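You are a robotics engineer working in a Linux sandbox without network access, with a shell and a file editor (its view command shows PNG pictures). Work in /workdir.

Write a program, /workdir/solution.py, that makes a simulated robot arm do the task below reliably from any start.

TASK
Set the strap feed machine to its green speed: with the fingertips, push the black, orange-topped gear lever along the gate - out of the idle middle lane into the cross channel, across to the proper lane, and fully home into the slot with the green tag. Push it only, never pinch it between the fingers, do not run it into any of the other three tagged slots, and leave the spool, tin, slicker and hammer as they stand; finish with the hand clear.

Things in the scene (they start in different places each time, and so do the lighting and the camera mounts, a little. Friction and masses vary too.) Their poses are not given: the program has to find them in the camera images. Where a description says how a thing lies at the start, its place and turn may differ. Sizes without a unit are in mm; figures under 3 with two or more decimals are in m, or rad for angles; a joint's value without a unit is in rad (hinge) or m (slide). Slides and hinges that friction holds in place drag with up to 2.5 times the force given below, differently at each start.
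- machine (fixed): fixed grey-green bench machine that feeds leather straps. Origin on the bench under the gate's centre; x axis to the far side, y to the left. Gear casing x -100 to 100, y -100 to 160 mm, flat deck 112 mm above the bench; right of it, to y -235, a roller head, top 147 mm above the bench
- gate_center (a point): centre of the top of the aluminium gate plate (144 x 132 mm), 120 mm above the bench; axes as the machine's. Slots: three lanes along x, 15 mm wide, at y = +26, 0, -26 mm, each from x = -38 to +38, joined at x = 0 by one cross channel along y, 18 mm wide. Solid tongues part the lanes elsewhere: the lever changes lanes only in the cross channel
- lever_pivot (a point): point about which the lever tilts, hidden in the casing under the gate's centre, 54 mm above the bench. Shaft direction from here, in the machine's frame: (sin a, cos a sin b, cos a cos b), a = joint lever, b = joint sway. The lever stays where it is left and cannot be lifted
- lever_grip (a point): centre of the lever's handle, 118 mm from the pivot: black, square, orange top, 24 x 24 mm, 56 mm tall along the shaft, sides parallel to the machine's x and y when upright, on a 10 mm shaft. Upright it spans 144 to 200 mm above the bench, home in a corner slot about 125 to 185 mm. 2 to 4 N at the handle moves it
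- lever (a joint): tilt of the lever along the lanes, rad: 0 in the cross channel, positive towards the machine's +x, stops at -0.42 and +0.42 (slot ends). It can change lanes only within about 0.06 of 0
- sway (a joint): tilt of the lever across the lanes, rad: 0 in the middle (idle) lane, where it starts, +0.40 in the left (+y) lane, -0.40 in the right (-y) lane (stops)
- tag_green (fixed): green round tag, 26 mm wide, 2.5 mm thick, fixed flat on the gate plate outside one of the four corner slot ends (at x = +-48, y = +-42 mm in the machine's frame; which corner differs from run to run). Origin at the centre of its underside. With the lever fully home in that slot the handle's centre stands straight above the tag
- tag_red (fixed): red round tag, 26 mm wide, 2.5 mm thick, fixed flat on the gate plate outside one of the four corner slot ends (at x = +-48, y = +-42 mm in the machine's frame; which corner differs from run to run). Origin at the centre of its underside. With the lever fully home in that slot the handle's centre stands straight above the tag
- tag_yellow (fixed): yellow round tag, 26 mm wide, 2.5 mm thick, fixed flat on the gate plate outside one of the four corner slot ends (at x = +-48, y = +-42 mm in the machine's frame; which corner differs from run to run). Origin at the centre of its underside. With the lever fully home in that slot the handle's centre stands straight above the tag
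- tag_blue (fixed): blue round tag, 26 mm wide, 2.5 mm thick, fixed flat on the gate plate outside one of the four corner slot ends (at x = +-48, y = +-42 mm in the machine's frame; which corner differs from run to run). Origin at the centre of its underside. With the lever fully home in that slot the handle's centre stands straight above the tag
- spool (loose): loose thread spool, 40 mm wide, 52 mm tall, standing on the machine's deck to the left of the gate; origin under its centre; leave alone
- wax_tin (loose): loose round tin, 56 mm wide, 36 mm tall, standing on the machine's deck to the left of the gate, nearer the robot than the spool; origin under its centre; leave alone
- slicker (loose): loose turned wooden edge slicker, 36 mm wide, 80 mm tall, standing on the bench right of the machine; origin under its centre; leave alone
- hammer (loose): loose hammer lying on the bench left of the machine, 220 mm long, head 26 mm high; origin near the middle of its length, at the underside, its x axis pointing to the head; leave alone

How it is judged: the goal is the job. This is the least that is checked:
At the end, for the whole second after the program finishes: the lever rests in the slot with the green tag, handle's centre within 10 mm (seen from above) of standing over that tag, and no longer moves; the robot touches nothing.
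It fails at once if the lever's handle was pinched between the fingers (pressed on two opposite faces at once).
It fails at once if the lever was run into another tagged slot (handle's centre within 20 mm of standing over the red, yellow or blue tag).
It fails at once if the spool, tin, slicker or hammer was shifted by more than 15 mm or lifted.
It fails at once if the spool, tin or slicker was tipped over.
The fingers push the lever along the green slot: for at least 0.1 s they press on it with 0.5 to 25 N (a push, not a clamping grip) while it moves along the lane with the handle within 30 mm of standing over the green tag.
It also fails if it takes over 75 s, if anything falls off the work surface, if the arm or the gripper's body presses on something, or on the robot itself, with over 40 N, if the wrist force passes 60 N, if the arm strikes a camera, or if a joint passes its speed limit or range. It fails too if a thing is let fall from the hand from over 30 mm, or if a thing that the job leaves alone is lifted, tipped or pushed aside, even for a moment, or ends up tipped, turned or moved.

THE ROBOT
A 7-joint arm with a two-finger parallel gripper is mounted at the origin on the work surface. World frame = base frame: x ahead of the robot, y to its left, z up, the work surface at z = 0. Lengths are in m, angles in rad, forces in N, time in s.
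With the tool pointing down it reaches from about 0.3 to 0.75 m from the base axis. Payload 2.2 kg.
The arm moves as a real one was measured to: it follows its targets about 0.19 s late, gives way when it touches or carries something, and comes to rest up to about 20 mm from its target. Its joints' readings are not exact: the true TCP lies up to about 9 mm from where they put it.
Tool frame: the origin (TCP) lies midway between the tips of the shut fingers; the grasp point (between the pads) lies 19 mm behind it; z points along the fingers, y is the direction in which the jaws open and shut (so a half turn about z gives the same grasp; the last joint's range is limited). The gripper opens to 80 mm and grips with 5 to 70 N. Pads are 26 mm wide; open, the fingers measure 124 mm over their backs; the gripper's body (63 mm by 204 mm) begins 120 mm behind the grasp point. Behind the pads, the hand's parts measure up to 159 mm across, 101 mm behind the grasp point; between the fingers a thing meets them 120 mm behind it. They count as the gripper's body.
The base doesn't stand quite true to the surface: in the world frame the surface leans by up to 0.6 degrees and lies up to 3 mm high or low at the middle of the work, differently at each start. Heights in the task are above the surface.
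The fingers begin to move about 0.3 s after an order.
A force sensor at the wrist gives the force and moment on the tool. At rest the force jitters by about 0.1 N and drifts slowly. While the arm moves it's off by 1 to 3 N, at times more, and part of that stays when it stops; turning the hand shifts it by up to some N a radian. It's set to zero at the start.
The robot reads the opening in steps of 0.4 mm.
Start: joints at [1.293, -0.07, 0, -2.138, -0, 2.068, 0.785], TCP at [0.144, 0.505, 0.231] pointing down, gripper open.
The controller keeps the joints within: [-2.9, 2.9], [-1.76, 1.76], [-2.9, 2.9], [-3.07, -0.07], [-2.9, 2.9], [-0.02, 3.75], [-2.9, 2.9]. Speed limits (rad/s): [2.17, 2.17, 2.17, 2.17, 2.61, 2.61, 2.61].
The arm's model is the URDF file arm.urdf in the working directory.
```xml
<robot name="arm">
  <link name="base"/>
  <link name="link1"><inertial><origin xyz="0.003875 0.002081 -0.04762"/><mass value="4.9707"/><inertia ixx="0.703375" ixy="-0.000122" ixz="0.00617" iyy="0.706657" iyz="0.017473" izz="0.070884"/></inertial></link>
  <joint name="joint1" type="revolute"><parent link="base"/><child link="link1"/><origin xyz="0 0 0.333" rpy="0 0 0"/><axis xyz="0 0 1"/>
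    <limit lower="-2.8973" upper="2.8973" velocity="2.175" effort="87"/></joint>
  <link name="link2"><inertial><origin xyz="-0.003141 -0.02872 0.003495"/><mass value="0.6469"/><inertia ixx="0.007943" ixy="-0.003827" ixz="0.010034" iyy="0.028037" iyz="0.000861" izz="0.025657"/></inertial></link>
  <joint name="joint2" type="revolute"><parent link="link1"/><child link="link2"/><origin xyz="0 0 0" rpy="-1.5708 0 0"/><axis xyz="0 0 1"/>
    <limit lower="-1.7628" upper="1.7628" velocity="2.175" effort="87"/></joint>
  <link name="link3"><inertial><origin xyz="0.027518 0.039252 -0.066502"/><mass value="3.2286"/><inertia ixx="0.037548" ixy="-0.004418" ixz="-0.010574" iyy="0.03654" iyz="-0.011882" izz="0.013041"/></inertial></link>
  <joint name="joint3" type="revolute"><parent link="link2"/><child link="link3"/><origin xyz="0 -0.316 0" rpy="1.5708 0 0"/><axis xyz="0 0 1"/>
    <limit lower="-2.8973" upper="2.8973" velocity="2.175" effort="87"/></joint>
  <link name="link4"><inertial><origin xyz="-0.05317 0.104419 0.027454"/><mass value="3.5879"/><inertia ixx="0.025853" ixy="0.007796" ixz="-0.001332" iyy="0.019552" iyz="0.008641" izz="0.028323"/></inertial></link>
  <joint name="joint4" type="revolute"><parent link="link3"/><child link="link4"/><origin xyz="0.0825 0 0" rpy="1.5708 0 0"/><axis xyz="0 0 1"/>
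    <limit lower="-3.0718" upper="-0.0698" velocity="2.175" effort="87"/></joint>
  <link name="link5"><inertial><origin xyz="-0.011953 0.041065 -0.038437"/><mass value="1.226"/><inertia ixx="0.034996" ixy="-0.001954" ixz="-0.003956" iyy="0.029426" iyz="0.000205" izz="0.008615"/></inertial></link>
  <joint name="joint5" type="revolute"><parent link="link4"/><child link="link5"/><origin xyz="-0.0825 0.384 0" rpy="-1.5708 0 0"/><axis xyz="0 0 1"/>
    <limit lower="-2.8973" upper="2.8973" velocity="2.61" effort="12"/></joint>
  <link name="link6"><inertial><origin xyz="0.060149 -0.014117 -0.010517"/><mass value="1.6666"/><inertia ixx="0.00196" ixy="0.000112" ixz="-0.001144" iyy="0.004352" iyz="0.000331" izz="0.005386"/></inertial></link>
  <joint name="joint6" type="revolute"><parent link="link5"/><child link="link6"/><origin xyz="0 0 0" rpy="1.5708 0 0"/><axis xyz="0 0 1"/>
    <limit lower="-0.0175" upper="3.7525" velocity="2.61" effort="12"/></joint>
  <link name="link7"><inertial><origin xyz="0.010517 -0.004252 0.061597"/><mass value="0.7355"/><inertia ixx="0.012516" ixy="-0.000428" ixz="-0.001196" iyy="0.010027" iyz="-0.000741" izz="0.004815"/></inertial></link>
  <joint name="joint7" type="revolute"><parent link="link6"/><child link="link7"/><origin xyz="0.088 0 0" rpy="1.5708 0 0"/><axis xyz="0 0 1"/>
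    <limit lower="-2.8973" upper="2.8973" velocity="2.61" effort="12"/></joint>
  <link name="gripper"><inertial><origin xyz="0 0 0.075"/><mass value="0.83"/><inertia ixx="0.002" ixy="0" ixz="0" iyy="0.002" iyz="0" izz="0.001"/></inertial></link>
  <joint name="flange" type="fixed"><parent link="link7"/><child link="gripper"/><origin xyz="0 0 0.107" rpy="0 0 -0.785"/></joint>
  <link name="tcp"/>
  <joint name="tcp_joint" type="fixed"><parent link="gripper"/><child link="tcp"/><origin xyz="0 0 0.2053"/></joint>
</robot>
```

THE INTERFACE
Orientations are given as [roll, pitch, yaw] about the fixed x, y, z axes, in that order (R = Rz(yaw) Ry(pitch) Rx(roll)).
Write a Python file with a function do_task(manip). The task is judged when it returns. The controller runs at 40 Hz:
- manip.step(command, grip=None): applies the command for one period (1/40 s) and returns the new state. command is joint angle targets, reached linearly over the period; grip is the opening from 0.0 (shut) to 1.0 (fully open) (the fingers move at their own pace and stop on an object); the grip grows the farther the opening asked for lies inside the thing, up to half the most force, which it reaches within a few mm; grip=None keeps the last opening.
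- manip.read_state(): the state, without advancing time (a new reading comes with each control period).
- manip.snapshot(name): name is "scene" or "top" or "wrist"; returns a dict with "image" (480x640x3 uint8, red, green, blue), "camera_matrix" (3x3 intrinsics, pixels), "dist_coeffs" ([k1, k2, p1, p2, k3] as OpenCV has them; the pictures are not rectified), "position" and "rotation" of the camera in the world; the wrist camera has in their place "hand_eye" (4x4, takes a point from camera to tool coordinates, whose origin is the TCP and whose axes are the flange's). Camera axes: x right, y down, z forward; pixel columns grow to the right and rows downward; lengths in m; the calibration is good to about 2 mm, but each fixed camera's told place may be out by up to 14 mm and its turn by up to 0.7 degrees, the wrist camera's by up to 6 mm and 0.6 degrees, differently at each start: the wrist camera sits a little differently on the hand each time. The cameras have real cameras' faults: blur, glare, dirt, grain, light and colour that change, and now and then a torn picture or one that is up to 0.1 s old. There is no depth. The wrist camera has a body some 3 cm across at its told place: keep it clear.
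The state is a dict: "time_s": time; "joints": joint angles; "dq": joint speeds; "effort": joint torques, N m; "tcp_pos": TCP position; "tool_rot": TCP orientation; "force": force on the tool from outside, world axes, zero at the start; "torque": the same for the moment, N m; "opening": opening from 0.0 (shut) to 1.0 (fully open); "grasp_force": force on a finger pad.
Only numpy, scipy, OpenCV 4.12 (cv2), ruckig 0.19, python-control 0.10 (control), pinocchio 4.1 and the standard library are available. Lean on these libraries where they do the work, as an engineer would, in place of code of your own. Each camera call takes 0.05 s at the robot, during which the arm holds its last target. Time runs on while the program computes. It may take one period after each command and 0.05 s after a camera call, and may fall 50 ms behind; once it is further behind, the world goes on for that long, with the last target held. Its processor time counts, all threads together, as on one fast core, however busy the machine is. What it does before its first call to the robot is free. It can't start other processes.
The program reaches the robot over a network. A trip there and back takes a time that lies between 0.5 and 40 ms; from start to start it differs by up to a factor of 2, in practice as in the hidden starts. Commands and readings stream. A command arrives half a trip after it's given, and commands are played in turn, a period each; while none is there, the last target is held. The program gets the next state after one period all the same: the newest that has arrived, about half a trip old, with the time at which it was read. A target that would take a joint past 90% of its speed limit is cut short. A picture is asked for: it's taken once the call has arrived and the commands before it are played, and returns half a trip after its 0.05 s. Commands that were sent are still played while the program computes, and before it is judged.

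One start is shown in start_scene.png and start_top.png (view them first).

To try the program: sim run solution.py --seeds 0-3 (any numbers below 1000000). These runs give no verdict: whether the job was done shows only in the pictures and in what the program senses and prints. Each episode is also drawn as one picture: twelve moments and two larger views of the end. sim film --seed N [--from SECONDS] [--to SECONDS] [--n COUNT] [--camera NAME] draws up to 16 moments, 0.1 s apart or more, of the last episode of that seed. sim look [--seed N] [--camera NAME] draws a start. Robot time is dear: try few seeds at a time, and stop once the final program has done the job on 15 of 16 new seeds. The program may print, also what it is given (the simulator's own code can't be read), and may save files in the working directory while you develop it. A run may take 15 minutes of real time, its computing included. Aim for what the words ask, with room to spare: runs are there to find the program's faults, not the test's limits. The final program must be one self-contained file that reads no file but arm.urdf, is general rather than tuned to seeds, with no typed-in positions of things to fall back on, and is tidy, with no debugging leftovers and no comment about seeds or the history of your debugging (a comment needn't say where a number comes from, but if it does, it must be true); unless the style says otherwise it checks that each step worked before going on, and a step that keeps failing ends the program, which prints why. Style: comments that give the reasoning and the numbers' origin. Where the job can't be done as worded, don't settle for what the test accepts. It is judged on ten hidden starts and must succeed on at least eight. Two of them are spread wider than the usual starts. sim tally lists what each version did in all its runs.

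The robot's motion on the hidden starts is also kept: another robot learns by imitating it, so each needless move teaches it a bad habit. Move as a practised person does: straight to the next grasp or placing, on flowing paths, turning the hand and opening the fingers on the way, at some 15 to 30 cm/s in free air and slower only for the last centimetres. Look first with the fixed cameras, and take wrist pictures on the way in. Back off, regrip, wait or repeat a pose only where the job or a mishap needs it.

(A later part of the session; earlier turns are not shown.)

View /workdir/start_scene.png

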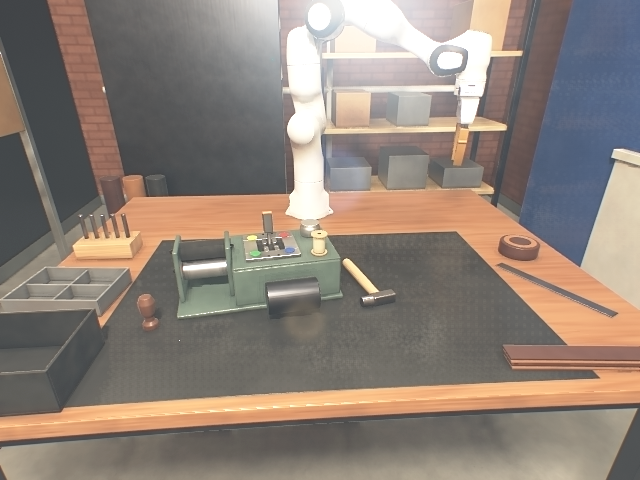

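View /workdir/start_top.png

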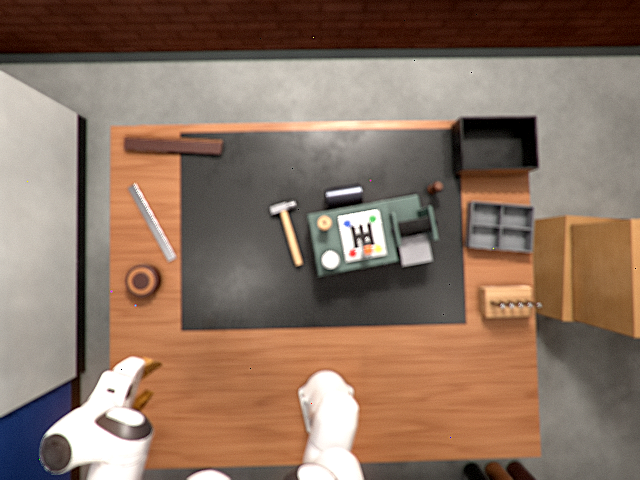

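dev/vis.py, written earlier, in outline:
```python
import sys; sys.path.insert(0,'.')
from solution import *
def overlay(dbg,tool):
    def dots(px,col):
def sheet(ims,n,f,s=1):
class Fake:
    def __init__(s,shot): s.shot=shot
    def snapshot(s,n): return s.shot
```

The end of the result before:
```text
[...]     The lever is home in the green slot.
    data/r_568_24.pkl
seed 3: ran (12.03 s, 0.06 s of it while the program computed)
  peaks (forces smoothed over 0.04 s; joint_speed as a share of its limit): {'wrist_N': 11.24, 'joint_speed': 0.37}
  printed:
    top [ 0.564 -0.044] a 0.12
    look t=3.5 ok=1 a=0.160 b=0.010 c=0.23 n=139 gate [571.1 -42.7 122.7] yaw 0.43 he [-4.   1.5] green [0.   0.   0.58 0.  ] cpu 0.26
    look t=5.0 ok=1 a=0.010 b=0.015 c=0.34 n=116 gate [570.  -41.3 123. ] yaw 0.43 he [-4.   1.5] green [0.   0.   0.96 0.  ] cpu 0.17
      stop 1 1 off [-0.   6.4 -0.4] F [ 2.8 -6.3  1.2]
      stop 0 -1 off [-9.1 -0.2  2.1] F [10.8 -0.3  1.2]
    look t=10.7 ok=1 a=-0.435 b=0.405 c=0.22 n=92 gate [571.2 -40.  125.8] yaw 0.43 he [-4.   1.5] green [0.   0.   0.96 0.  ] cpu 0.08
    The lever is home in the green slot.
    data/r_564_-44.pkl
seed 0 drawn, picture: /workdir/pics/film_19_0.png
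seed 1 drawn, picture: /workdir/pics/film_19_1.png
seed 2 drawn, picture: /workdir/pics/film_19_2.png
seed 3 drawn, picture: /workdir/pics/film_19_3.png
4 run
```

```bash
cd /workdir; cat > dev/show.py <<'E'
import sys,pickle; sys.path.insert(0,'dev')
from vis import *
np.set_printoptions(precision=1,suppress=True,linewidth=200)
def ov(L,l):
    tool=pin.SE3(l['tool']); he=pin.SE3(l['he'])
    return overlay((View(l['shot'],tool*he),pin.SE3(l['gate']),*l['abc'][:2],l['n'],l['abc'][2],he),tool)
if sys.argv[1]=='img':
    sheet([ov(L,l) for L in (pickle.load(open(f,'rb')) for f in sys.argv[2:]) for l in L['looks']],6 if len(sys.argv)>6 else 4,'pics/m.png',.55 if len(sys.argv)>6 else .75)
else:
    L=pickle.load(open(sys.argv[2],'rb')); g=pin.SE3(L['looks'][1]['gate']); S=L['steps']
    for i in range(L['looks'][0]['k']-6,len(S),2):
        s,p,push,F=S[i]; print('%.2f'%s['time_s'],int(push),transform(g.inverse(),s['tcp_pos'])*1e3,(s['tcp_pos']-S[i-3][1])@g.rotation*1e3,F@g.rotation,round(s['opening'],3))
E
python3 dev/show.py img data/r_524_-36.pkl data/r_620_168.pkl data/r_568_24.pkl data/r_564_-44.pkl; python3 dev/show.py t data/r_564_-44.pkl;  python3 dev/show.py t data/r_568_24.pkl
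```

View /workdir/pics/m.png

View /workdir/pics/film_19_2.png

```text
3.19 0 [ 44.   -4.7 252.3] [-0.5 -3.9 -1.3] [-0.2 -0.5 -1.1] 0.005
3.24 0 [ 44.2  -5.  251.3] [-0.6 -3.3 -1.2] [-0.  -0.6 -1. ] 0.005
3.29 0 [ 44.2  -5.  251.2] [-0.7 -3.  -0.8] [-0.1  0.   0.1] 0.005
3.48 0 [ 44.2  -5.  251.3] [-0.7 -2.9 -0.6] [ 0.2  0.3 -0.2] 0.005
3.52 0 [ 44.2  -5.  251.3] [-0.7 -2.9 -0.6] [-0.1  0.  -0.5] 0.005
3.58 0 [ 44.2  -5.  251.3] [-0.7 -2.9 -0.6] [-0.3  0.  -0.1] 0.005
3.62 0 [ 44.2  -5.  251.3] [-0.8 -2.9 -0.3] [-0.   0.2 -0.4] 0.005
3.67 0 [ 44.3  -4.9 251.2] [-1.4 -2.9  0.5] [-0.4 -0.   0.3] 0.005
3.73 0 [ 45.   -4.8 250.3] [-1.9 -2.8  1.7] [-0.4  0.2  1.1] 0.005
3.77 0 [ 46.8  -4.6 247.9] [-2.2 -2.7  2.9] [-0.4 -0.2  1.4] 0.005
3.83 0 [ 49.6  -3.9 243.6] [-1.9 -2.3  3.7] [ 0.1 -0.1  0.8] 0.005
3.88 0 [ 52.8  -3.1 237.4] [-1.1 -1.7  3.7] [0.  0.5 0.7] 0.005
3.92 0 [ 55.7  -2.3 229.8] [-0.1 -1.   3. ] [1.5 0.5 1.2] 0.005
3.98 0 [ 57.5  -1.7 221.3] [ 0.7 -0.5  1.7] [ 0.5 -0.3  0.8] 0.005
4.03 0 [ 58.   -1.5 212.6] [ 0.8 -0.3  0.4] [ 0.8 -0.3 -0.4] 0.005
4.08 0 [ 57.7  -1.5 204.2] [ 0.5 -0.4 -0.5] [-0.3 -0.1 -0.6] 0.005
4.12 0 [ 57.3  -1.4 196.5] [ 0.2 -0.3 -0.8] [ 0.3 -0.  -0.6] 0.005
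4.17 0 [ 57.1  -1.3 189.4] [ 0.1 -0.2 -0.7] [ 0.6  0.3 -0.9] 0.005
4.22 0 [ 56.9  -1.2 183.2] [ 0.5 -0.2 -0.7] [ 1.1 -0.1 -0.9] 0.005
4.28 1 [ 56.3  -1.  178.2] [ 0.9 -0.  -1. ] [ 1.1 -0.1 -0.9] 0.005
4.33 1 [ 54.8  -0.9 174.7] [ 1.3  0.1 -1.5] [ 0.5 -0.1 -1.6] 0.005
4.38 1 [ 52.6  -0.9 172.7] [ 1.4 -0.  -2. ] [ 0.5 -0.1 -1.1] 0.005
4.42 1 [ 49.4  -1.2 172.4] [ 1.1 -0.2 -2. ] [ 0.4  0.5 -0.9] 0.005
4.47 1 [ 46.8  -1.8 173.4] [ 1.4 -0.8 -1.2] [ 2.5  0.8 -0.2] 0.005
4.53 1 [ 45.3  -2.5 175.3] [ 2.9 -1.6  0.4] [2.9 0.4 0.3] 0.005
4.58 1 [ 43.8  -2.8 177.3] [ 4.3 -1.9  1.9] [3.4 0.4 0.5] 0.005
4.62 1 [ 41.2  -2.5 178.5] [ 4.7 -1.6  2.7] [3.2 0.3 0.7] 0.005
4.67 1 [ 37.7  -2.2 178.9] [ 4.1 -1.3  2.6] [ 3.8 -0.3  2.4] 0.005
4.72 1 [ 34.   -2.3 179.4] [ 3.4 -1.4  2.6] [4.2 0.  3.4] 0.005
4.78 1 [ 30.3  -2.6 180. ] [ 2.5 -1.7  2.9] [3.1 0.2 2.6] 0.005
4.83 1 [ 26.7  -2.5 180.2] [ 1.2 -1.6  2.9] [3.2 0.5 3.9] 0.005
4.88 1 [ 23.6  -2.1 180.1] [-0.2 -1.2  2.6] [3.2 0.1 3.7] 0.005
5.00 0 [ 20.2  -1.1 178.8] [-2.5 -0.2  1.1] [ 3.  -0.7  2.5] 0.005
5.05 0 [ 19.8  -0.9 178.4] [-3.8  1.2 -1.7] [ 2.8 -0.9  2.4] 0.005
5.10 0 [ 20.2  -1.1 178.8] [-3.4  1.  -1.3] [ 1.7 -0.4 -0.2] 0.005
5.15 0 [ 21.5  -1.6 179.7] [-2.7  0.2 -0.2] [-0.5  0.1 -0.2] 0.005
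5.20 0 [ 23.7  -2.3 180.6] [-1.9 -0.7  0.9] [-1.  -0.2 -0.1] 0.005
5.25 0 [ 26.8  -2.7 180.9] [-1.  -0.9  1.6] [-0.6 -0.4  0.4] 0.005
5.30 0 [ 30.   -3.2 180.5] [-0.4 -0.1  1.7] [ 0.1  0.8 -0.3] 0.005
5.35 0 [ 33.   -4.9 179.5] [0.3 1.4 1.1] [0.9 1.2 0.1] 0.005
5.40 0 [ 35.6  -8.5 178.4] [1.4 2.7 0.3] [1.  1.7 0.1] 0.005
5.45 0 [ 37.1 -14.1 177.5] [ 2.7  3.1 -0.5] [1.6 0.8 0.1] 0.005
5.50 0 [ 36.6 -20.9 176.9] [ 3.8  2.  -1.2] [ 1.2 -0.1 -0.8] 0.005
5.55 0 [ 33.7 -27.1 176.6] [ 4.1  0.  -1.5] [ 0.4 -0.9 -1.3] 0.005
5.60 0 [ 28.6 -31.7 176.6] [ 3.9 -2.  -1.6] [ 1.3 -1.3 -0.3] 0.005
5.65 0 [ 21.7 -34.1 176.7] [ 3.2 -3.3 -1.4] [ 1.  -1.2  0.3] 0.005
5.70 0 [ 14.2 -34.4 177.1] [ 1.9 -3.7 -1.1] [-0.5  0.1  0.2] 0.005
5.75 1 [  7.6 -33.1 177.7] [ 0.3 -3.4 -0.5] [-0.7 -0.3  0.2] 0.005
5.80 1 [  2.9 -30.7 178.4] [-0.9 -2.6  0.2] [-1.2  0.1 -0.5] 0.005
5.85 1 [  0.5 -27.7 179. ] [-1.5 -1.9  0.9] [-1.5 -0.2 -0.2] 0.005
5.90 1 [  0.1 -24.3 179.4] [-1.3 -1.2  1.2] [-1.5  0.6 -0. ] 0.005
5.95 1 [  1.  -20.6 179.5] [-0.2 -0.4  1.3] [-0.   0.1  0.1] 0.005
6.00 1 [  2.3 -17.4 179.5] [ 1.1 -0.2  1.2] [-2.1 -3.1  0.7] 0.005
6.05 1 [  2.8 -15.9 179.6] [ 1.6 -1.7  1.2] [-0.6 -2.   0.9] 0.005
6.10 1 [  2.7 -14.7 179.7] [ 1.5 -3.6  1.2] [-0.3 -4.1  0.5] 0.005
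6.15 1 [  2.2 -13.5 179.7] [ 1.  -5.3  1.2] [-0.1 -4.1  0.5] 0.005
6.20 1 [  2.3 -11.4 179.7] [ 1.1 -6.2  1.3] [ 0.1 -5.3  1.4] 0.005
6.25 1 [  2.4  -8.1 179.7] [ 1.2 -5.9  1.4] [-0.2 -4.4  2. ] 0.005
6.30 1 [  2.6  -3.6 179.6] [ 1.4 -4.5  1.5] [ 0.2 -4.3  1.9] 0.005
6.35 1 [  2.7   1.6 179.3] [ 1.5 -2.3  1.5] [ 0.9 -2.8  1.4] 0.005
6.40 1 [  2.8   6.7 178.8] [ 1.5 -0.   1.3] [ 1.7 -2.6  1.2] 0.005
6.45 1 [  2.9  11.3 178.2] [1.6 1.6 1.1] [ 1.1 -2.7  2.1] 0.005
6.50 1 [  2.9  14.9 177.6] [1.7 2.2 1. ] [ 1.2 -2.   2.1] 0.005
6.55 1 [  2.7  17.5 177.1] [1.5 1.8 1. ] [ 1.6 -2.1  1.9] 0.005
6.60 1 [  2.5  19.3 176.6] [1.3 0.7 1.1] [ 2.  -2.5  3.1] 0.005
6.65 1 [  2.5  20.7 176.2] [ 1.2 -0.8  1.4] [ 2.4 -2.5  2.6] 0.005
6.70 1 [  2.5  22.3 175.8] [ 1.2 -1.9  1.6] [ 2.2 -2.6  3.1] 0.005
6.75 1 [  2.3  24.3 175.3] [ 1.1 -2.4  1.7] [ 3.1 -2.8  3.2] 0.005
6.80 1 [  2.1  26.7 174.6] [ 0.9 -2.3  1.4] [ 2.9 -3.2  2.5] 0.005
6.85 1 [  1.9  29.3 173.9] [ 0.7 -1.5  0.9] [ 2.8 -2.6  2.3] 0.005
6.90 1 [  1.7  32.  173.1] [ 0.4 -0.5  0.2] [ 3.1 -2.5  1.8] 0.005
6.95 1 [  1.4  34.4 172.4] [ 0.2  0.4 -0.4] [ 3.  -3.4  2.1] 0.005
7.00 1 [  1.4  35.7 172.2] [ 0.2  0.2 -0.7] [ 3.  -6.2  1.6] 0.005
7.05 1 [  1.4  35.4 172.4] [ 0.2 -1.6 -0.5] [ 3.  -6.2  1.4] 0.005
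7.10 0 [  1.   35.1 172.5] [-0.3 -3.4 -0.4] [ 2.8 -5.9  1.2] 0.005
7.15 0 [  0.5  35.6 172.4] [-0.7 -4.3 -0.4] [ 3.  -7.2  0.4] 0.005
7.20 0 [  0.3  36.3 172.4] [-0.9  1.1 -0.1] [ 2.6 -6.  -0.2] 0.005
7.25 0 [  0.8  34.8 172.9] [-0.5 -0.1  0.5] [ 2.1 -5.  -0.6] 0.005
7.30 0 [  1.   32.5 173.7] [-0.2 -1.3  1.2] [ 0.5 -0.9 -0.2] 0.005
7.35 0 [  1.3  30.  174.1] [-0.  -1.5  1.6] [-0.3  0.7  0.2] 0.005
7.40 0 [  1.3  27.1 173.8] [-0.6 -0.8  1.3] [-0.7  0.7 -0.4] 0.005
7.45 0 [  2.1  23.8 173.1] [-1.6 -0.1  0.8] [-0.8  0.6  0.1] 0.005
7.50 0 [  4.6  20.2 172.2] [-2.5 -0.2  0.3] [-0.6 -0.5 -0. ] 0.005
7.55 0 [  9.3  17.1 171.2] [-2.8 -1.  -0.1] [-0.9 -1.  -0.8] 0.005
7.60 0 [ 15.8  15.1 170.1] [-2.4 -2.2 -0.3] [-0.9 -1.1  0.2] 0.005
7.65 0 [ 23.   15.1 169.1] [-1.2 -3.2 -0.5] [-0.2 -1.3 -0. ] 0.005
7.70 0 [ 29.3  17.1 168. ] [ 0.3 -3.7 -0.9] [ 0.8 -1.5 -0.6] 0.005
7.75 0 [ 33.8  21.3 167.1] [ 1.6 -3.8 -1.3] [ 1.2 -1.1 -0.5] 0.005
7.80 0 [ 36.   27.3 166.6] [ 2.3 -3.4 -1.5] [ 0.2 -1.8  0. ] 0.005
7.85 0 [ 36.4  34.4 166.5] [ 2.5 -2.3 -1.6] [ 0.2 -0.7 -0.2] 0.005
7.90 1 [ 35.4  41.3 166.7] [ 2.3 -0.6 -1.4] [-0.2  1.1  0.7] 0.005
7.95 1 [ 33.6  46.6 167.2] [ 2.1  1.1 -0.9] [0.2 2.  0.3] 0.005
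8.00 1 [ 31.   49.4 167.8] [ 1.7  2.  -0.3] [ 0.2  1.8 -0. ] 0.005
8.05 1 [ 27.9  50.1 168.2] [1.3 2.  0.1] [0.3 0.9 0. ] 0.005
8.10 1 [ 24.5  49.3 168.6] [0.9 1.  0.4] [ 0.4  0.7 -0.1] 0.005
8.15 1 [ 21.   47.6 168.7] [ 0.4 -0.7  0.5] [-0.1 -0.1  0.1] 0.005
8.20 1 [ 18.2  45.9 169. ] [ 0.6 -2.4  0.6] [1.6 0.5 0.4] 0.005
8.25 1 [ 16.5  45.1 169.5] [ 1.9 -3.3  1. ] [2.5 0.5 0.2] 0.005
8.30 1 [ 14.9  45.5 169.9] [ 3.2 -3.   1.3] [ 2.6 -0.2  0.7] 0.005
8.35 1 [ 12.5  46.5 169.9] [ 3.9 -2.   1.3] [ 3.4 -1.1  0.9] 0.005
8.40 1 [  9.4  47.2 169.9] [ 3.8 -1.2  1.2] [ 2.6 -1.5  1.5] 0.005
8.45 1 [  5.7  47.4 169.7] [ 3.1 -1.   1.1] [ 3.1 -1.2  1.2] 0.005
8.50 1 [  1.5  47.3 169.5] [ 1.8 -1.2  0.9] [ 2.9 -1.2  1.5] 0.005
8.55 1 [ -2.8  47.1 169.1] [ 0.5 -1.2  0.7] [ 2.8 -1.2  1.2] 0.005
8.60 1 [ -6.8  47.2 168.6] [-0.5 -1.1  0.4] [ 2.5 -1.   1.5] 0.005
8.65 1 [-10.3  47.4 168.1] [-1.  -0.8  0.1] [ 2.6 -1.1  1.4] 0.005
8.70 1 [-13.3  47.5 167.6] [-1.  -0.6 -0.1] [ 2.3 -1.1  1.1] 0.005
8.75 1 [-16.1  47.5 167.2] [-0.8 -0.4 -0.2] [ 2.4 -1.   0.6] 0.005
8.80 1 [-18.9  47.5 166.7] [-0.6 -0.3 -0.3] [ 2.3 -0.8  0.8] 0.005
8.85 1 [-21.6  47.4 166.2] [-0.4 -0.2 -0.4] [ 2.3 -1.   0.5] 0.005
8.90 1 [-24.5  47.2 165.6] [-0.3 -0.1 -0.4] [ 2.5 -1.3 -0. ] 0.005
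8.95 1 [-27.3  46.9 165. ] [-0.1 -0.2 -0.5] [ 2.5 -0.8  0.3] 0.005
9.00 1 [-30.   46.6 164.4] [-0.  -0.2 -0.5] [ 3.  -1.2 -0.1] 0.005
9.05 1 [-32.8  46.5 163.7] [-0.  -0.1 -0.5] [ 2.9 -0.1 -0.5] 0.005
9.10 1 [-35.6  46.4 163.1] [-0.2  0.  -0.6] [ 3.2 -0.7 -0.2] 0.005
9.15 1 [-38.1  46.3 162.6] [-0.4  0.1 -0.6] [ 2.8 -0.8 -0.1] 0.005
9.20 1 [-39.9  46.  162.6] [-0.2 -0.  -0.4] [ 4.1 -0.2 -0.5] 0.005
9.25 1 [-40.4  45.8 163. ] [ 1.  -0.2  0.2] [4.5 0.3 0.2] 0.005
9.30 1 [-40.7  46.  163.7] [ 2.2 -0.   1. ] [ 4.8 -0.3  0.5] 0.005
9.35 1 [-41.5  46.2 164.3] [2.9 0.2 1.5] [ 5.3 -0.1  0.3] 0.005
9.40 1 [-42.7  46.2 164.6] [3.2 0.2 1.8] [ 6.3 -0.3  0.5] 0.005
9.45 1 [-43.9  45.9 164.8] [ 3.5 -0.1  2. ] [ 7.4 -0.2  0.7] 0.005
9.50 1 [-44.9  45.6 164.9] [ 4.  -0.4  2.1] [ 8.6 -0.2  0.9] 0.005
9.55 1 [-45.6  45.7 164.9] [ 4.5 -0.3  2.1] [9.2 0.1 0.9] 0.005
9.60 1 [-46.3  45.8 165. ] [ 4.7 -0.2  2.2] [ 9.9 -0.3  1. ] 0.005
9.65 1 [-47.   45.9 164.9] [ 4.7 -0.1  2.1] [10.7 -0.6  0.6] 0.005
9.70 1 [-47.3  45.8 164.9] [ 4.7 -0.2  2.1] [10.8 -0.3  1.2] 0.005
9.75 0 [-47.3  45.7 164.8] [ 4.8 -0.3  2. ] [11.5 -0.3  1.8] 0.005
9.80 0 [-47.3  45.7 164.8] [-0.1 -0.1 -0. ] [11.2 -0.2  1.5] 0.005
9.85 0 [-46.3  45.4 165.6] [ 0.9 -0.4  0.7] [8.1 0.2 0.3] 0.005
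9.90 0 [-43.9  44.9 167.1] [ 2.7 -0.9  2.2] [3.6 0.8 1.5] 0.005
9.95 0 [-42.1  44.9 168. ] [ 3.  -0.9  2.9] [1.3 0.1 0.7] 0.005
10.00 0 [-41.3  45.4 168.3] [ 1.5 -0.4  1.8] [ 0.  -0.  -0.6] 0.005
10.05 0 [-40.4  45.8 169. ] [-0.3  0.  -0.6] [-0.1  0.5 -1.6] 0.005
10.10 0 [-38.7  45.8 171.6] [-1.1 -0.  -3.3] [ 0.7  0.2 -2.3] 0.005
10.15 0 [-36.7  45.5 177.1] [-0.7 -0.3 -5.3] [ 0.3  0.3 -2.4] 0.005
10.20 0 [-35.2  45.  185.6] [ 0.2 -0.8 -6. ] [ 0.4  0.4 -1.2] 0.005
10.25 0 [-34.7  44.7 196.1] [ 0.5 -1.1 -5.2] [ 0.4 -0.8 -1. ] 0.005
10.30 0 [-34.9  44.8 207.8] [ 0.3 -1.  -3.6] [-0.6 -0.3  0.5] 0.005
10.35 0 [-35.3  44.9 219.5] [-0.  -0.9 -1.8] [-0.5  0.3 -0.2] 0.005
10.40 0 [-35.5  44.9 230.8] [-0.3 -0.9 -0.3] [ 0.   0.6 -0.1] 0.005
10.45 0 [-35.7  44.9 240.9] [-0.4 -0.9  1.1] [-0.8  0.4  0.5] 0.005
10.50 0 [-35.9  45.  249. ] [-0.6 -0.8  2.3] [-0.9  0.5  2.2] 0.005
10.55 0 [-36.2  45.1 254.5] [-0.9 -0.7  3.1] [-0.1  0.4  1.8] 0.005
10.60 0 [-36.4  45.2 257.1] [-1.1 -0.6  3.2] [-0.1  0.3  1.3] 0.005
10.65 0 [-36.5  45.2 257.5] [-1.2 -0.6  2.6] [-0.8  0.3 -0.6] 0.005
3.17 0 [ 75.1  12.1 253.9] [ 2.1 -3.5 -1.2] [ 1.1 -0.4 -0.6] 0.005
3.22 0 [ 75.6  12.  252.8] [ 1.8 -3.  -1.2] [ 0.3 -0.7 -0.6] 0.005
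3.27 0 [ 75.5  12.  252.7] [ 1.4 -2.7 -0.8] [-0.2  0.   0.1] 0.005
3.47 0 [ 75.5  12.1 252.7] [ 1.3 -2.7 -0.5] [-0.  -0.1 -0.2] 0.005
3.52 0 [ 75.6  12.  252.8] [ 1.4 -2.7 -0.5] [ 0.1  0.4 -0.5] 0.005
3.57 0 [ 75.6  12.  252.8] [ 1.3 -2.7 -0.5] [-0.2 -0.1 -0.3] 0.005
3.62 0 [ 75.6  12.  252.8] [ 1.3 -2.5 -0.3] [-0.2  0.2 -0.2] 0.005
3.67 0 [ 75.5  12.  252.6] [ 1.2 -1.9  0.4] [ 0.  -0.   0.5] 0.005
3.72 0 [ 75.6  11.7 251.6] [ 1.1 -0.7  1.3] [-0.2  0.3  0.9] 0.005
3.77 0 [ 75.7  10.4 249. ] [1.  0.5 2.1] [-0.8  1.3  0.7] 0.005
3.82 0 [ 75.7   7.8 244.7] [0.7 1.  2.6] [-0.3  1.1  1.1] 0.005
3.87 0 [ 75.5   4.3 238.9] [0.3 0.5 2.6] [-0.3  0.   1.1] 0.005
3.92 0 [ 75.4   0.7 231.9] [ 0.  -0.7  2.2] [-0.3  0.1  0.3] 0.005
3.97 0 [ 75.4  -2.2 224.3] [-0.  -2.2  1.7] [-0.  -0.4 -0.4] 0.005
4.02 0 [ 75.5  -3.6 216.5] [ 0.1 -3.   1.2] [ 0.  -0.5 -1.1] 0.005
4.07 0 [ 75.6  -3.7 208.7] [ 0.2 -3.   0.8] [ 1.  -0.1 -1.3] 0.005
4.12 0 [ 75.7  -3.3 200.9] [ 0.3 -2.5  0.5] [-0.4 -0.5 -0.1] 0.005
4.17 0 [ 75.7  -2.9 193.4] [ 0.4 -2.1  0.4] [-1.7  0.4 -0.4] 0.005
4.22 0 [ 75.6  -2.7 186. ] [ 0.5 -1.9  0.4] [ 0.1  0.6 -0.6] 0.005
4.27 0 [ 75.4  -2.7 179. ] [ 0.7 -1.9  0. ] [ 0.8  0.5 -1. ] 0.005
4.32 1 [ 74.8  -2.8 173. ] [ 1.  -2.  -0.8] [ 0.3  0.3 -1. ] 0.005
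4.37 1 [ 73.5  -2.9 168.5] [ 1.2 -2.  -1.7] [-0.8 -0.1 -1.5] 0.005
4.42 1 [ 71.5  -2.8 165.8] [ 1.5 -2.  -2.4] [ 0.  -0.4 -1.6] 0.005
4.47 1 [ 68.9  -2.6 165. ] [ 1.6 -1.7 -2.6] [ 0.7  0.3 -0.8] 0.005
4.52 1 [ 67.7  -2.2 166.3] [ 3.3 -1.3 -1.5] [ 2.4 -0.5 -0.4] 0.005
4.57 1 [ 66.8  -1.8 168.7] [ 5.3 -0.9  0.5] [ 3.2  0.2 -0.4] 0.005
4.62 1 [ 64.9  -1.5 171.1] [ 6.3 -0.7  2.2] [ 4.2 -0.5  0.8] 0.005
4.67 1 [ 61.9  -1.5 172.7] [ 6.2 -0.7  3.1] [4.2 0.  1. ] 0.005
4.72 1 [ 58.2  -1.5 173.5] [ 5.3 -0.7  3.1] [ 5.  -0.4  3.6] 0.005
4.77 1 [ 54.6  -1.4 174.6] [ 4.7 -0.5  3.4] [4.9 0.3 3.7] 0.005
4.82 1 [ 51.   -1.3 175.6] [ 4.  -0.4  3.6] [4.8 0.5 3.8] 0.005
4.87 1 [ 47.2  -1.2 176.3] [ 3.1 -0.4  3.7] [ 4.9 -0.2  5.5] 0.005
4.92 1 [ 43.3  -1.2 176.9] [ 2.1 -0.4  3.7] [ 4.5 -0.4  5. ] 0.005
4.97 1 [ 39.2  -1.4 177. ] [ 1.  -0.5  3.3] [ 3.7 -0.2  5. ] 0.005
5.02 1 [ 35.   -1.5 176.5] [-0.2 -0.7  2.3] [3.4 0.1 4. ] 0.005
5.07 1 [ 31.   -1.5 175.5] [-1.3 -0.7  0.8] [ 3.1 -0.2  3.5] 0.005
5.12 1 [ 27.4  -1.4 174.2] [-2.2 -0.6 -0.8] [ 2.9 -0.7  3. ] 0.005
5.17 1 [ 24.5  -1.4 173.2] [-2.6 -0.6 -2.2] [ 2.2 -0.4  2.4] 0.005
5.29 0 [ 21.5  -1.5 173.1] [-3.9 -0.7 -2.5] [2.2 0.4 0.6] 0.005
5.34 0 [ 21.2  -1.6 173. ] [-3.4 -0.2 -0.2] [2.1 0.3 0.8] 0.005
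5.39 0 [ 21.4  -1.5 173.2] [-3.2 -0.2 -0.1] [ 1.7  0.5 -0.1] 0.005
5.44 0 [ 22.2  -1.4 173.8] [-2.8 -0.2  0.2] [-0.3  0.1 -0.3] 0.005
5.49 0 [ 24.   -1.  174.7] [-1.8 -0.7  0.4] [-0.8 -0.1 -0.6] 0.005
5.54 0 [ 26.4   0.  175.8] [-0.8 -1.6  0.5] [-1.1 -1.  -0.2] 0.005
5.59 0 [ 28.8   2.5 176.8] [ 0.2 -2.7  0.4] [-0.7 -0.6 -0.1] 0.005
5.64 0 [ 30.7   7.1 177.6] [ 1.  -3.5  0.3] [ 0.3 -0.7 -0.3] 0.005
5.69 0 [ 31.8  13.5 178. ] [ 1.6 -3.3  0.1] [ 1.1 -0.5 -0.4] 0.005
5.74 0 [ 31.9  21.2 177.8] [ 2.4 -1.9 -0.2] [ 1.7 -0.1  0.1] 0.005
5.79 0 [ 29.9  28.4 177.4] [ 2.8  0.3 -0.5] [ 1.5  1.7 -0.7] 0.005
5.84 0 [ 26.2  34.  177. ] [ 3.2  2.5 -1. ] [1.  1.8 0.1] 0.005
5.89 0 [ 20.7  37.2 176.6] [ 3.3  3.9 -1.3] [ 1.3  0.9 -0.4] 0.005
5.94 0 [ 14.   37.8 176.5] [ 2.9  4.1 -1.4] [-0.2  0.9 -0.8] 0.005
5.99 1 [  7.   36.4 176.8] [ 1.6  3.3 -1.2] [-0.8  0.6 -0.9] 0.005
6.04 1 [  1.3  34.  177.4] [-0.   2.2 -0.5] [-1.8  0.8 -0.1] 0.005
6.09 1 [ -2.2  31.5 178.2] [-1.1  1.7  0.3] [-2.3  1.2 -1.4] 0.005
6.14 1 [ -2.4  29.3 179.1] [-0.2  2.1  1.1] [-0.8  3.7 -1.6] 0.005
6.19 1 [ -2.   27.2 179.3] [0.5 2.9 1.4] [-1.8  3.5 -0.6] 0.005
6.24 1 [ -1.5  24.8 179.3] [1.  3.5 1.3] [-1.5  3.6  0. ] 0.005
6.29 1 [ -1.1  22.1 179.2] [1.4 3.7 1.1] [-1.4  4.2  0.7] 0.005
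6.34 1 [ -1.   18.8 179.2] [1.5 3.4 0.9] [-1.4  4.6  0.2] 0.005
6.39 1 [ -1.1  14.9 179. ] [1.4 2.6 0.6] [-1.5  4.   0. ] 0.005
6.44 1 [ -1.3  10.8 178.8] [1.2 1.5 0.4] [-0.9  4.   0.7] 0.005
6.49 1 [ -1.5   6.6 178.5] [1.  0.2 0.1] [-0.6  3.5  0.4] 0.005
6.54 1 [ -1.7   2.6 178.1] [ 0.8 -0.8 -0.2] [ 0.2  2.8 -0.4] 0.005
6.59 1 [ -1.9  -1.  177.5] [ 0.6 -1.4 -0.7] [-0.3  2.7 -0.6] 0.005
6.64 1 [ -2.1  -4.1 177. ] [ 0.4 -1.4 -1. ] [-0.6  2.4 -0.9] 0.005
6.69 1 [ -2.3  -6.7 176.5] [ 0.2 -1.  -1.1] [ 0.   2.9 -1.3] 0.005
6.74 1 [ -2.3  -8.9 176.3] [ 0.2 -0.3 -1. ] [ 0.4  3.2 -1. ] 0.005
6.79 1 [ -2.2 -10.9 176. ] [ 0.3  0.7 -0.8] [ 0.1  3.7 -0.9] 0.005
6.84 1 [ -2.2 -13.1 175.8] [ 0.3  1.4 -0.5] [ 0.2  3.9 -0.5] 0.005
6.89 1 [ -2.4 -15.7 175.4] [ 0.1  1.8 -0.3] [ 0.3  3.7 -0.1] 0.005
6.94 1 [ -2.4 -18.7 174.8] [ 0.1  1.6 -0.2] [ 0.1  4.  -0.2] 0.005
6.99 1 [ -2.4 -22.  174. ] [ 0.1  1.1 -0.3] [-0.3  6.2 -0.5] 0.005
7.04 1 [ -2.2 -23.4 173.3] [ 0.3  2.4 -0.4] [-0.8  9.1  1.4] 0.005
7.09 1 [ -2.  -22.9 173.4] [0.5 5.2 0.1] [-1.   8.9  2.1] 0.005
7.14 0 [ -2.  -22.6 174. ] [0.5 7.5 0.9] [-0.6  9.7  0.3] 0.005
7.19 0 [ -2.4 -23.4 173.8] [-0.4 -0.5  0.3] [-0.2 11.1 -0.5] 0.005
7.24 0 [ -2.6 -22.8 173.6] [-0.6 -0.   0.1] [0.3 7.7 1.3] 0.005
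7.29 0 [ -2.6 -20.2 173.9] [-0.4  2.1  0.5] [-0.1  3.2  2.7] 0.005
7.34 0 [ -2.9 -17.5 174.2] [0.2 3.9 1.1] [-0.7  0.8 -0.1] 0.005
7.39 0 [ -4.2 -15.6 173.9] [0.9 4.5 1.1] [ 0.3  0.8 -0.1] 0.005
7.44 0 [ -7.1 -14.7 172.8] [1.7 3.9 0.7] [1.1 0.1 0.1] 0.005
7.49 0 [-11.7 -14.7 171.2] [2.3 2.8 0. ] [ 1.4  0.5 -0.2] 0.005
7.54 0 [-17.9 -15.4 169.5] [ 2.4  1.9 -0.7] [ 0.4  0.7 -0.5] 0.005
7.59 0 [-24.7 -16.8 168.1] [ 1.5  1.7 -1.3] [-0.   0.3  0. ] 0.005
7.64 0 [-30.8 -18.9 167.3] [ 0.1  2.3 -1.4] [-0.8  0.7 -0.6] 0.005
7.69 0 [-35.2 -22.3 167.1] [-1.3  3.3 -1.2] [-1.7  1.1 -0.8] 0.005
7.74 0 [-37.3 -27.4 167.5] [-2.   4.  -0.6] [-1.5  0.9 -1. ] 0.005
7.79 0 [-37.4 -33.9 168.1] [-2.1  3.5  0.1] [-1.6  0.6 -0.2] 0.005
7.84 1 [-36.3 -40.6 168.5] [-1.9  1.8  0.5] [-1.2 -1.9 -1. ] 0.005
7.89 1 [-34.5 -46.1 168.6] [-1.7 -0.3  0.6] [-1.2 -2.3 -0.2] 0.005
7.94 1 [-32.  -49.3 168.4] [-1.5 -1.8  0.4] [-2.2 -0.9  0.7] 0.005
7.99 1 [-30.  -49.8 168.2] [-2.3 -1.7  0.2] [-4.2  0.5  2.5] 0.005
8.04 1 [-27.3 -48.8 168.7] [-2.6 -0.6  0.7] [-3.6 -0.4  2.8] 0.005
8.09 1 [-24.1 -48.2 169.6] [-2.3  0.1  1.4] [-3.4 -0.2  1.7] 0.005
8.14 1 [-20.4 -48.1 169.9] [-1.7  0.2  1.5] [-3.1 -0.7  1.3] 0.005
8.19 1 [-17.  -48.3 169.4] [-1.2  0.1  1. ] [-2.7 -1.2  2.4] 0.005
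8.24 1 [-13.3 -48.6 169.1] [-0.5 -0.2  0.6] [-3.  -0.6  2.3] 0.005
8.29 1 [ -9.6 -48.5 169.2] [ 0.1 -0.   0.5] [-3.1 -0.6  1.9] 0.005
8.34 1 [ -6.4 -48.2 169.2] [0.4 0.3 0.5] [-2.7 -0.8  1.7] 0.005
8.39 1 [ -3.6 -48.  168.9] [0.2 0.5 0.3] [-2.2 -0.9  1.1] 0.005
8.44 1 [ -0.7 -47.8 168.5] [ 0.   0.6 -0. ] [-1.9 -1.6  1.5] 0.005
8.49 1 [  2.2 -47.7 168.2] [ 0.   0.7 -0.2] [-1.9 -1.4  1.2] 0.005
8.54 1 [  5.2 -47.6 168. ] [-0.   0.7 -0.3] [-2.  -0.6  0.8] 0.005
8.59 1 [  7.8 -47.4 167.6] [-0.4  0.8 -0.4] [-2.1 -1.1  0.1] 0.005
8.64 1 [ 10.4 -47.2 167.2] [-0.8  1.  -0.6] [-1.8 -1.4  0.6] 0.005
8.69 1 [ 13.1 -47.  166.9] [-1.   1.  -0.6] [-2.4 -1.   0. ] 0.005
8.74 1 [ 16.  -46.7 166.5] [-1.1  1.1 -0.6] [-2.1 -0.3 -0.6] 0.005
8.79 1 [ 19.1 -46.4 166.1] [-1.   1.2 -0.6] [-2.4 -0.4  0.5] 0.005
8.84 1 [ 22.1 -46.1 165.7] [-1.   1.3 -0.6] [-2.9 -0.6  0.3] 0.005
8.89 1 [ 25.2 -45.8 165.3] [-0.8  1.4 -0.4] [-2.8 -0.   0. ] 0.005
8.94 1 [ 28.3 -45.5 164.9] [-0.6  1.4 -0.2] [-2.8 -0.  -0.3] 0.005
8.99 1 [ 31.4 -45.2 164.4] [-0.4  1.5 -0.1] [-3.2 -0.1  0.2] 0.005
9.04 1 [ 34.4 -45.  163.8] [-0.   1.5 -0.1] [-2.4 -0.  -0.1] 0.005
9.09 1 [ 36.9 -44.9 163.2] [ 0.   1.4 -0.2] [-3.9 -0.2  0.3] 0.005
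9.14 1 [ 37.9 -44.9 162.7] [-1.   1.1 -0.3] [-4.6 -0.1  1.6] 0.005
9.19 1 [ 38.1 -45.1 162.6] [-2.6  0.9 -0.2] [-5.6  0.6  1.2] 0.005
9.24 0 [ 38.2 -45.2 162.8] [-4.1  0.8 -0. ] [-6.7  1.1 -0. ] 0.005
9.29 0 [ 38.8 -45.1 162.5] [-5.1  0.9 -0.2] [-7.4  0.7  0.5] 0.005
9.34 0 [ 39.5 -45.1 162.1] [ 1.4  0.1 -0.6] [-6.   0.8  3. ] 0.005
9.39 0 [ 38.8 -45.1 162. ] [ 0.9  0.  -0.7] [-4.4 -0.4  4.6] 0.005
9.44 0 [ 37.  -45.2 162.7] [ 0.2 -0.1 -0.1] [-1.4  0.7  1.9] 0.005
9.49 0 [ 35.1 -45.4 163.8] [ 0.1 -0.2  0.3] [ 0.1  0.2 -0.7] 0.005
9.54 0 [ 32.3 -45.6 165.4] [-0.  -0.5 -0.2] [ 0.8 -0.3 -1.9] 0.005
9.59 0 [ 29.2 -45.9 168.3] [-0.5 -0.8 -1.5] [-0.5 -0.6 -2. ] 0.005
9.64 0 [ 27.1 -46.1 173.4] [-0.5 -1.  -2.9] [-0.1 -0.9 -2. ] 0.005
9.69 0 [ 26.  -46.2 181. ] [-0.4 -1.1 -3.7] [-0.  -0.5 -1.9] 0.005
9.74 0 [ 25.8 -46.2 190.6] [-0.4 -1.1 -3.7] [ 0.2 -0.2 -1.7] 0.005
9.79 0 [ 26.1 -46.2 201.3] [ 0.  -1.  -2.9] [-0.1 -0.8 -0.6] 0.005
9.84 0 [ 26.5 -46.1 212.2] [ 0.4 -1.  -2. ] [ 0.2 -0.2 -0.4] 0.005
9.89 0 [ 26.9 -46.1 222.9] [ 0.8 -0.9 -1.3] [ 0.2 -0.  -0.4] 0.005
9.94 0 [ 27. -46. 233.] [ 0.9 -0.9 -0.7] [-0.  -1.  -0.2] 0.005
9.99 0 [ 26.9 -46.  242. ] [ 0.8 -0.9  0.1] [-0.6  0.5  1.5] 0.005
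10.04 0 [ 26.6 -46.  249.3] [ 0.5 -0.9  1.1] [-0.3  0.5  1.7] 0.005
10.09 0 [ 26.3 -46.  254.3] [ 0.2 -0.9  2. ] [ 0.3 -0.2  1.6] 0.005
10.14 0 [ 26.2 -46.  256.7] [ 0.  -0.9  2.4] [-0.1  0.1  0.7] 0.005
```

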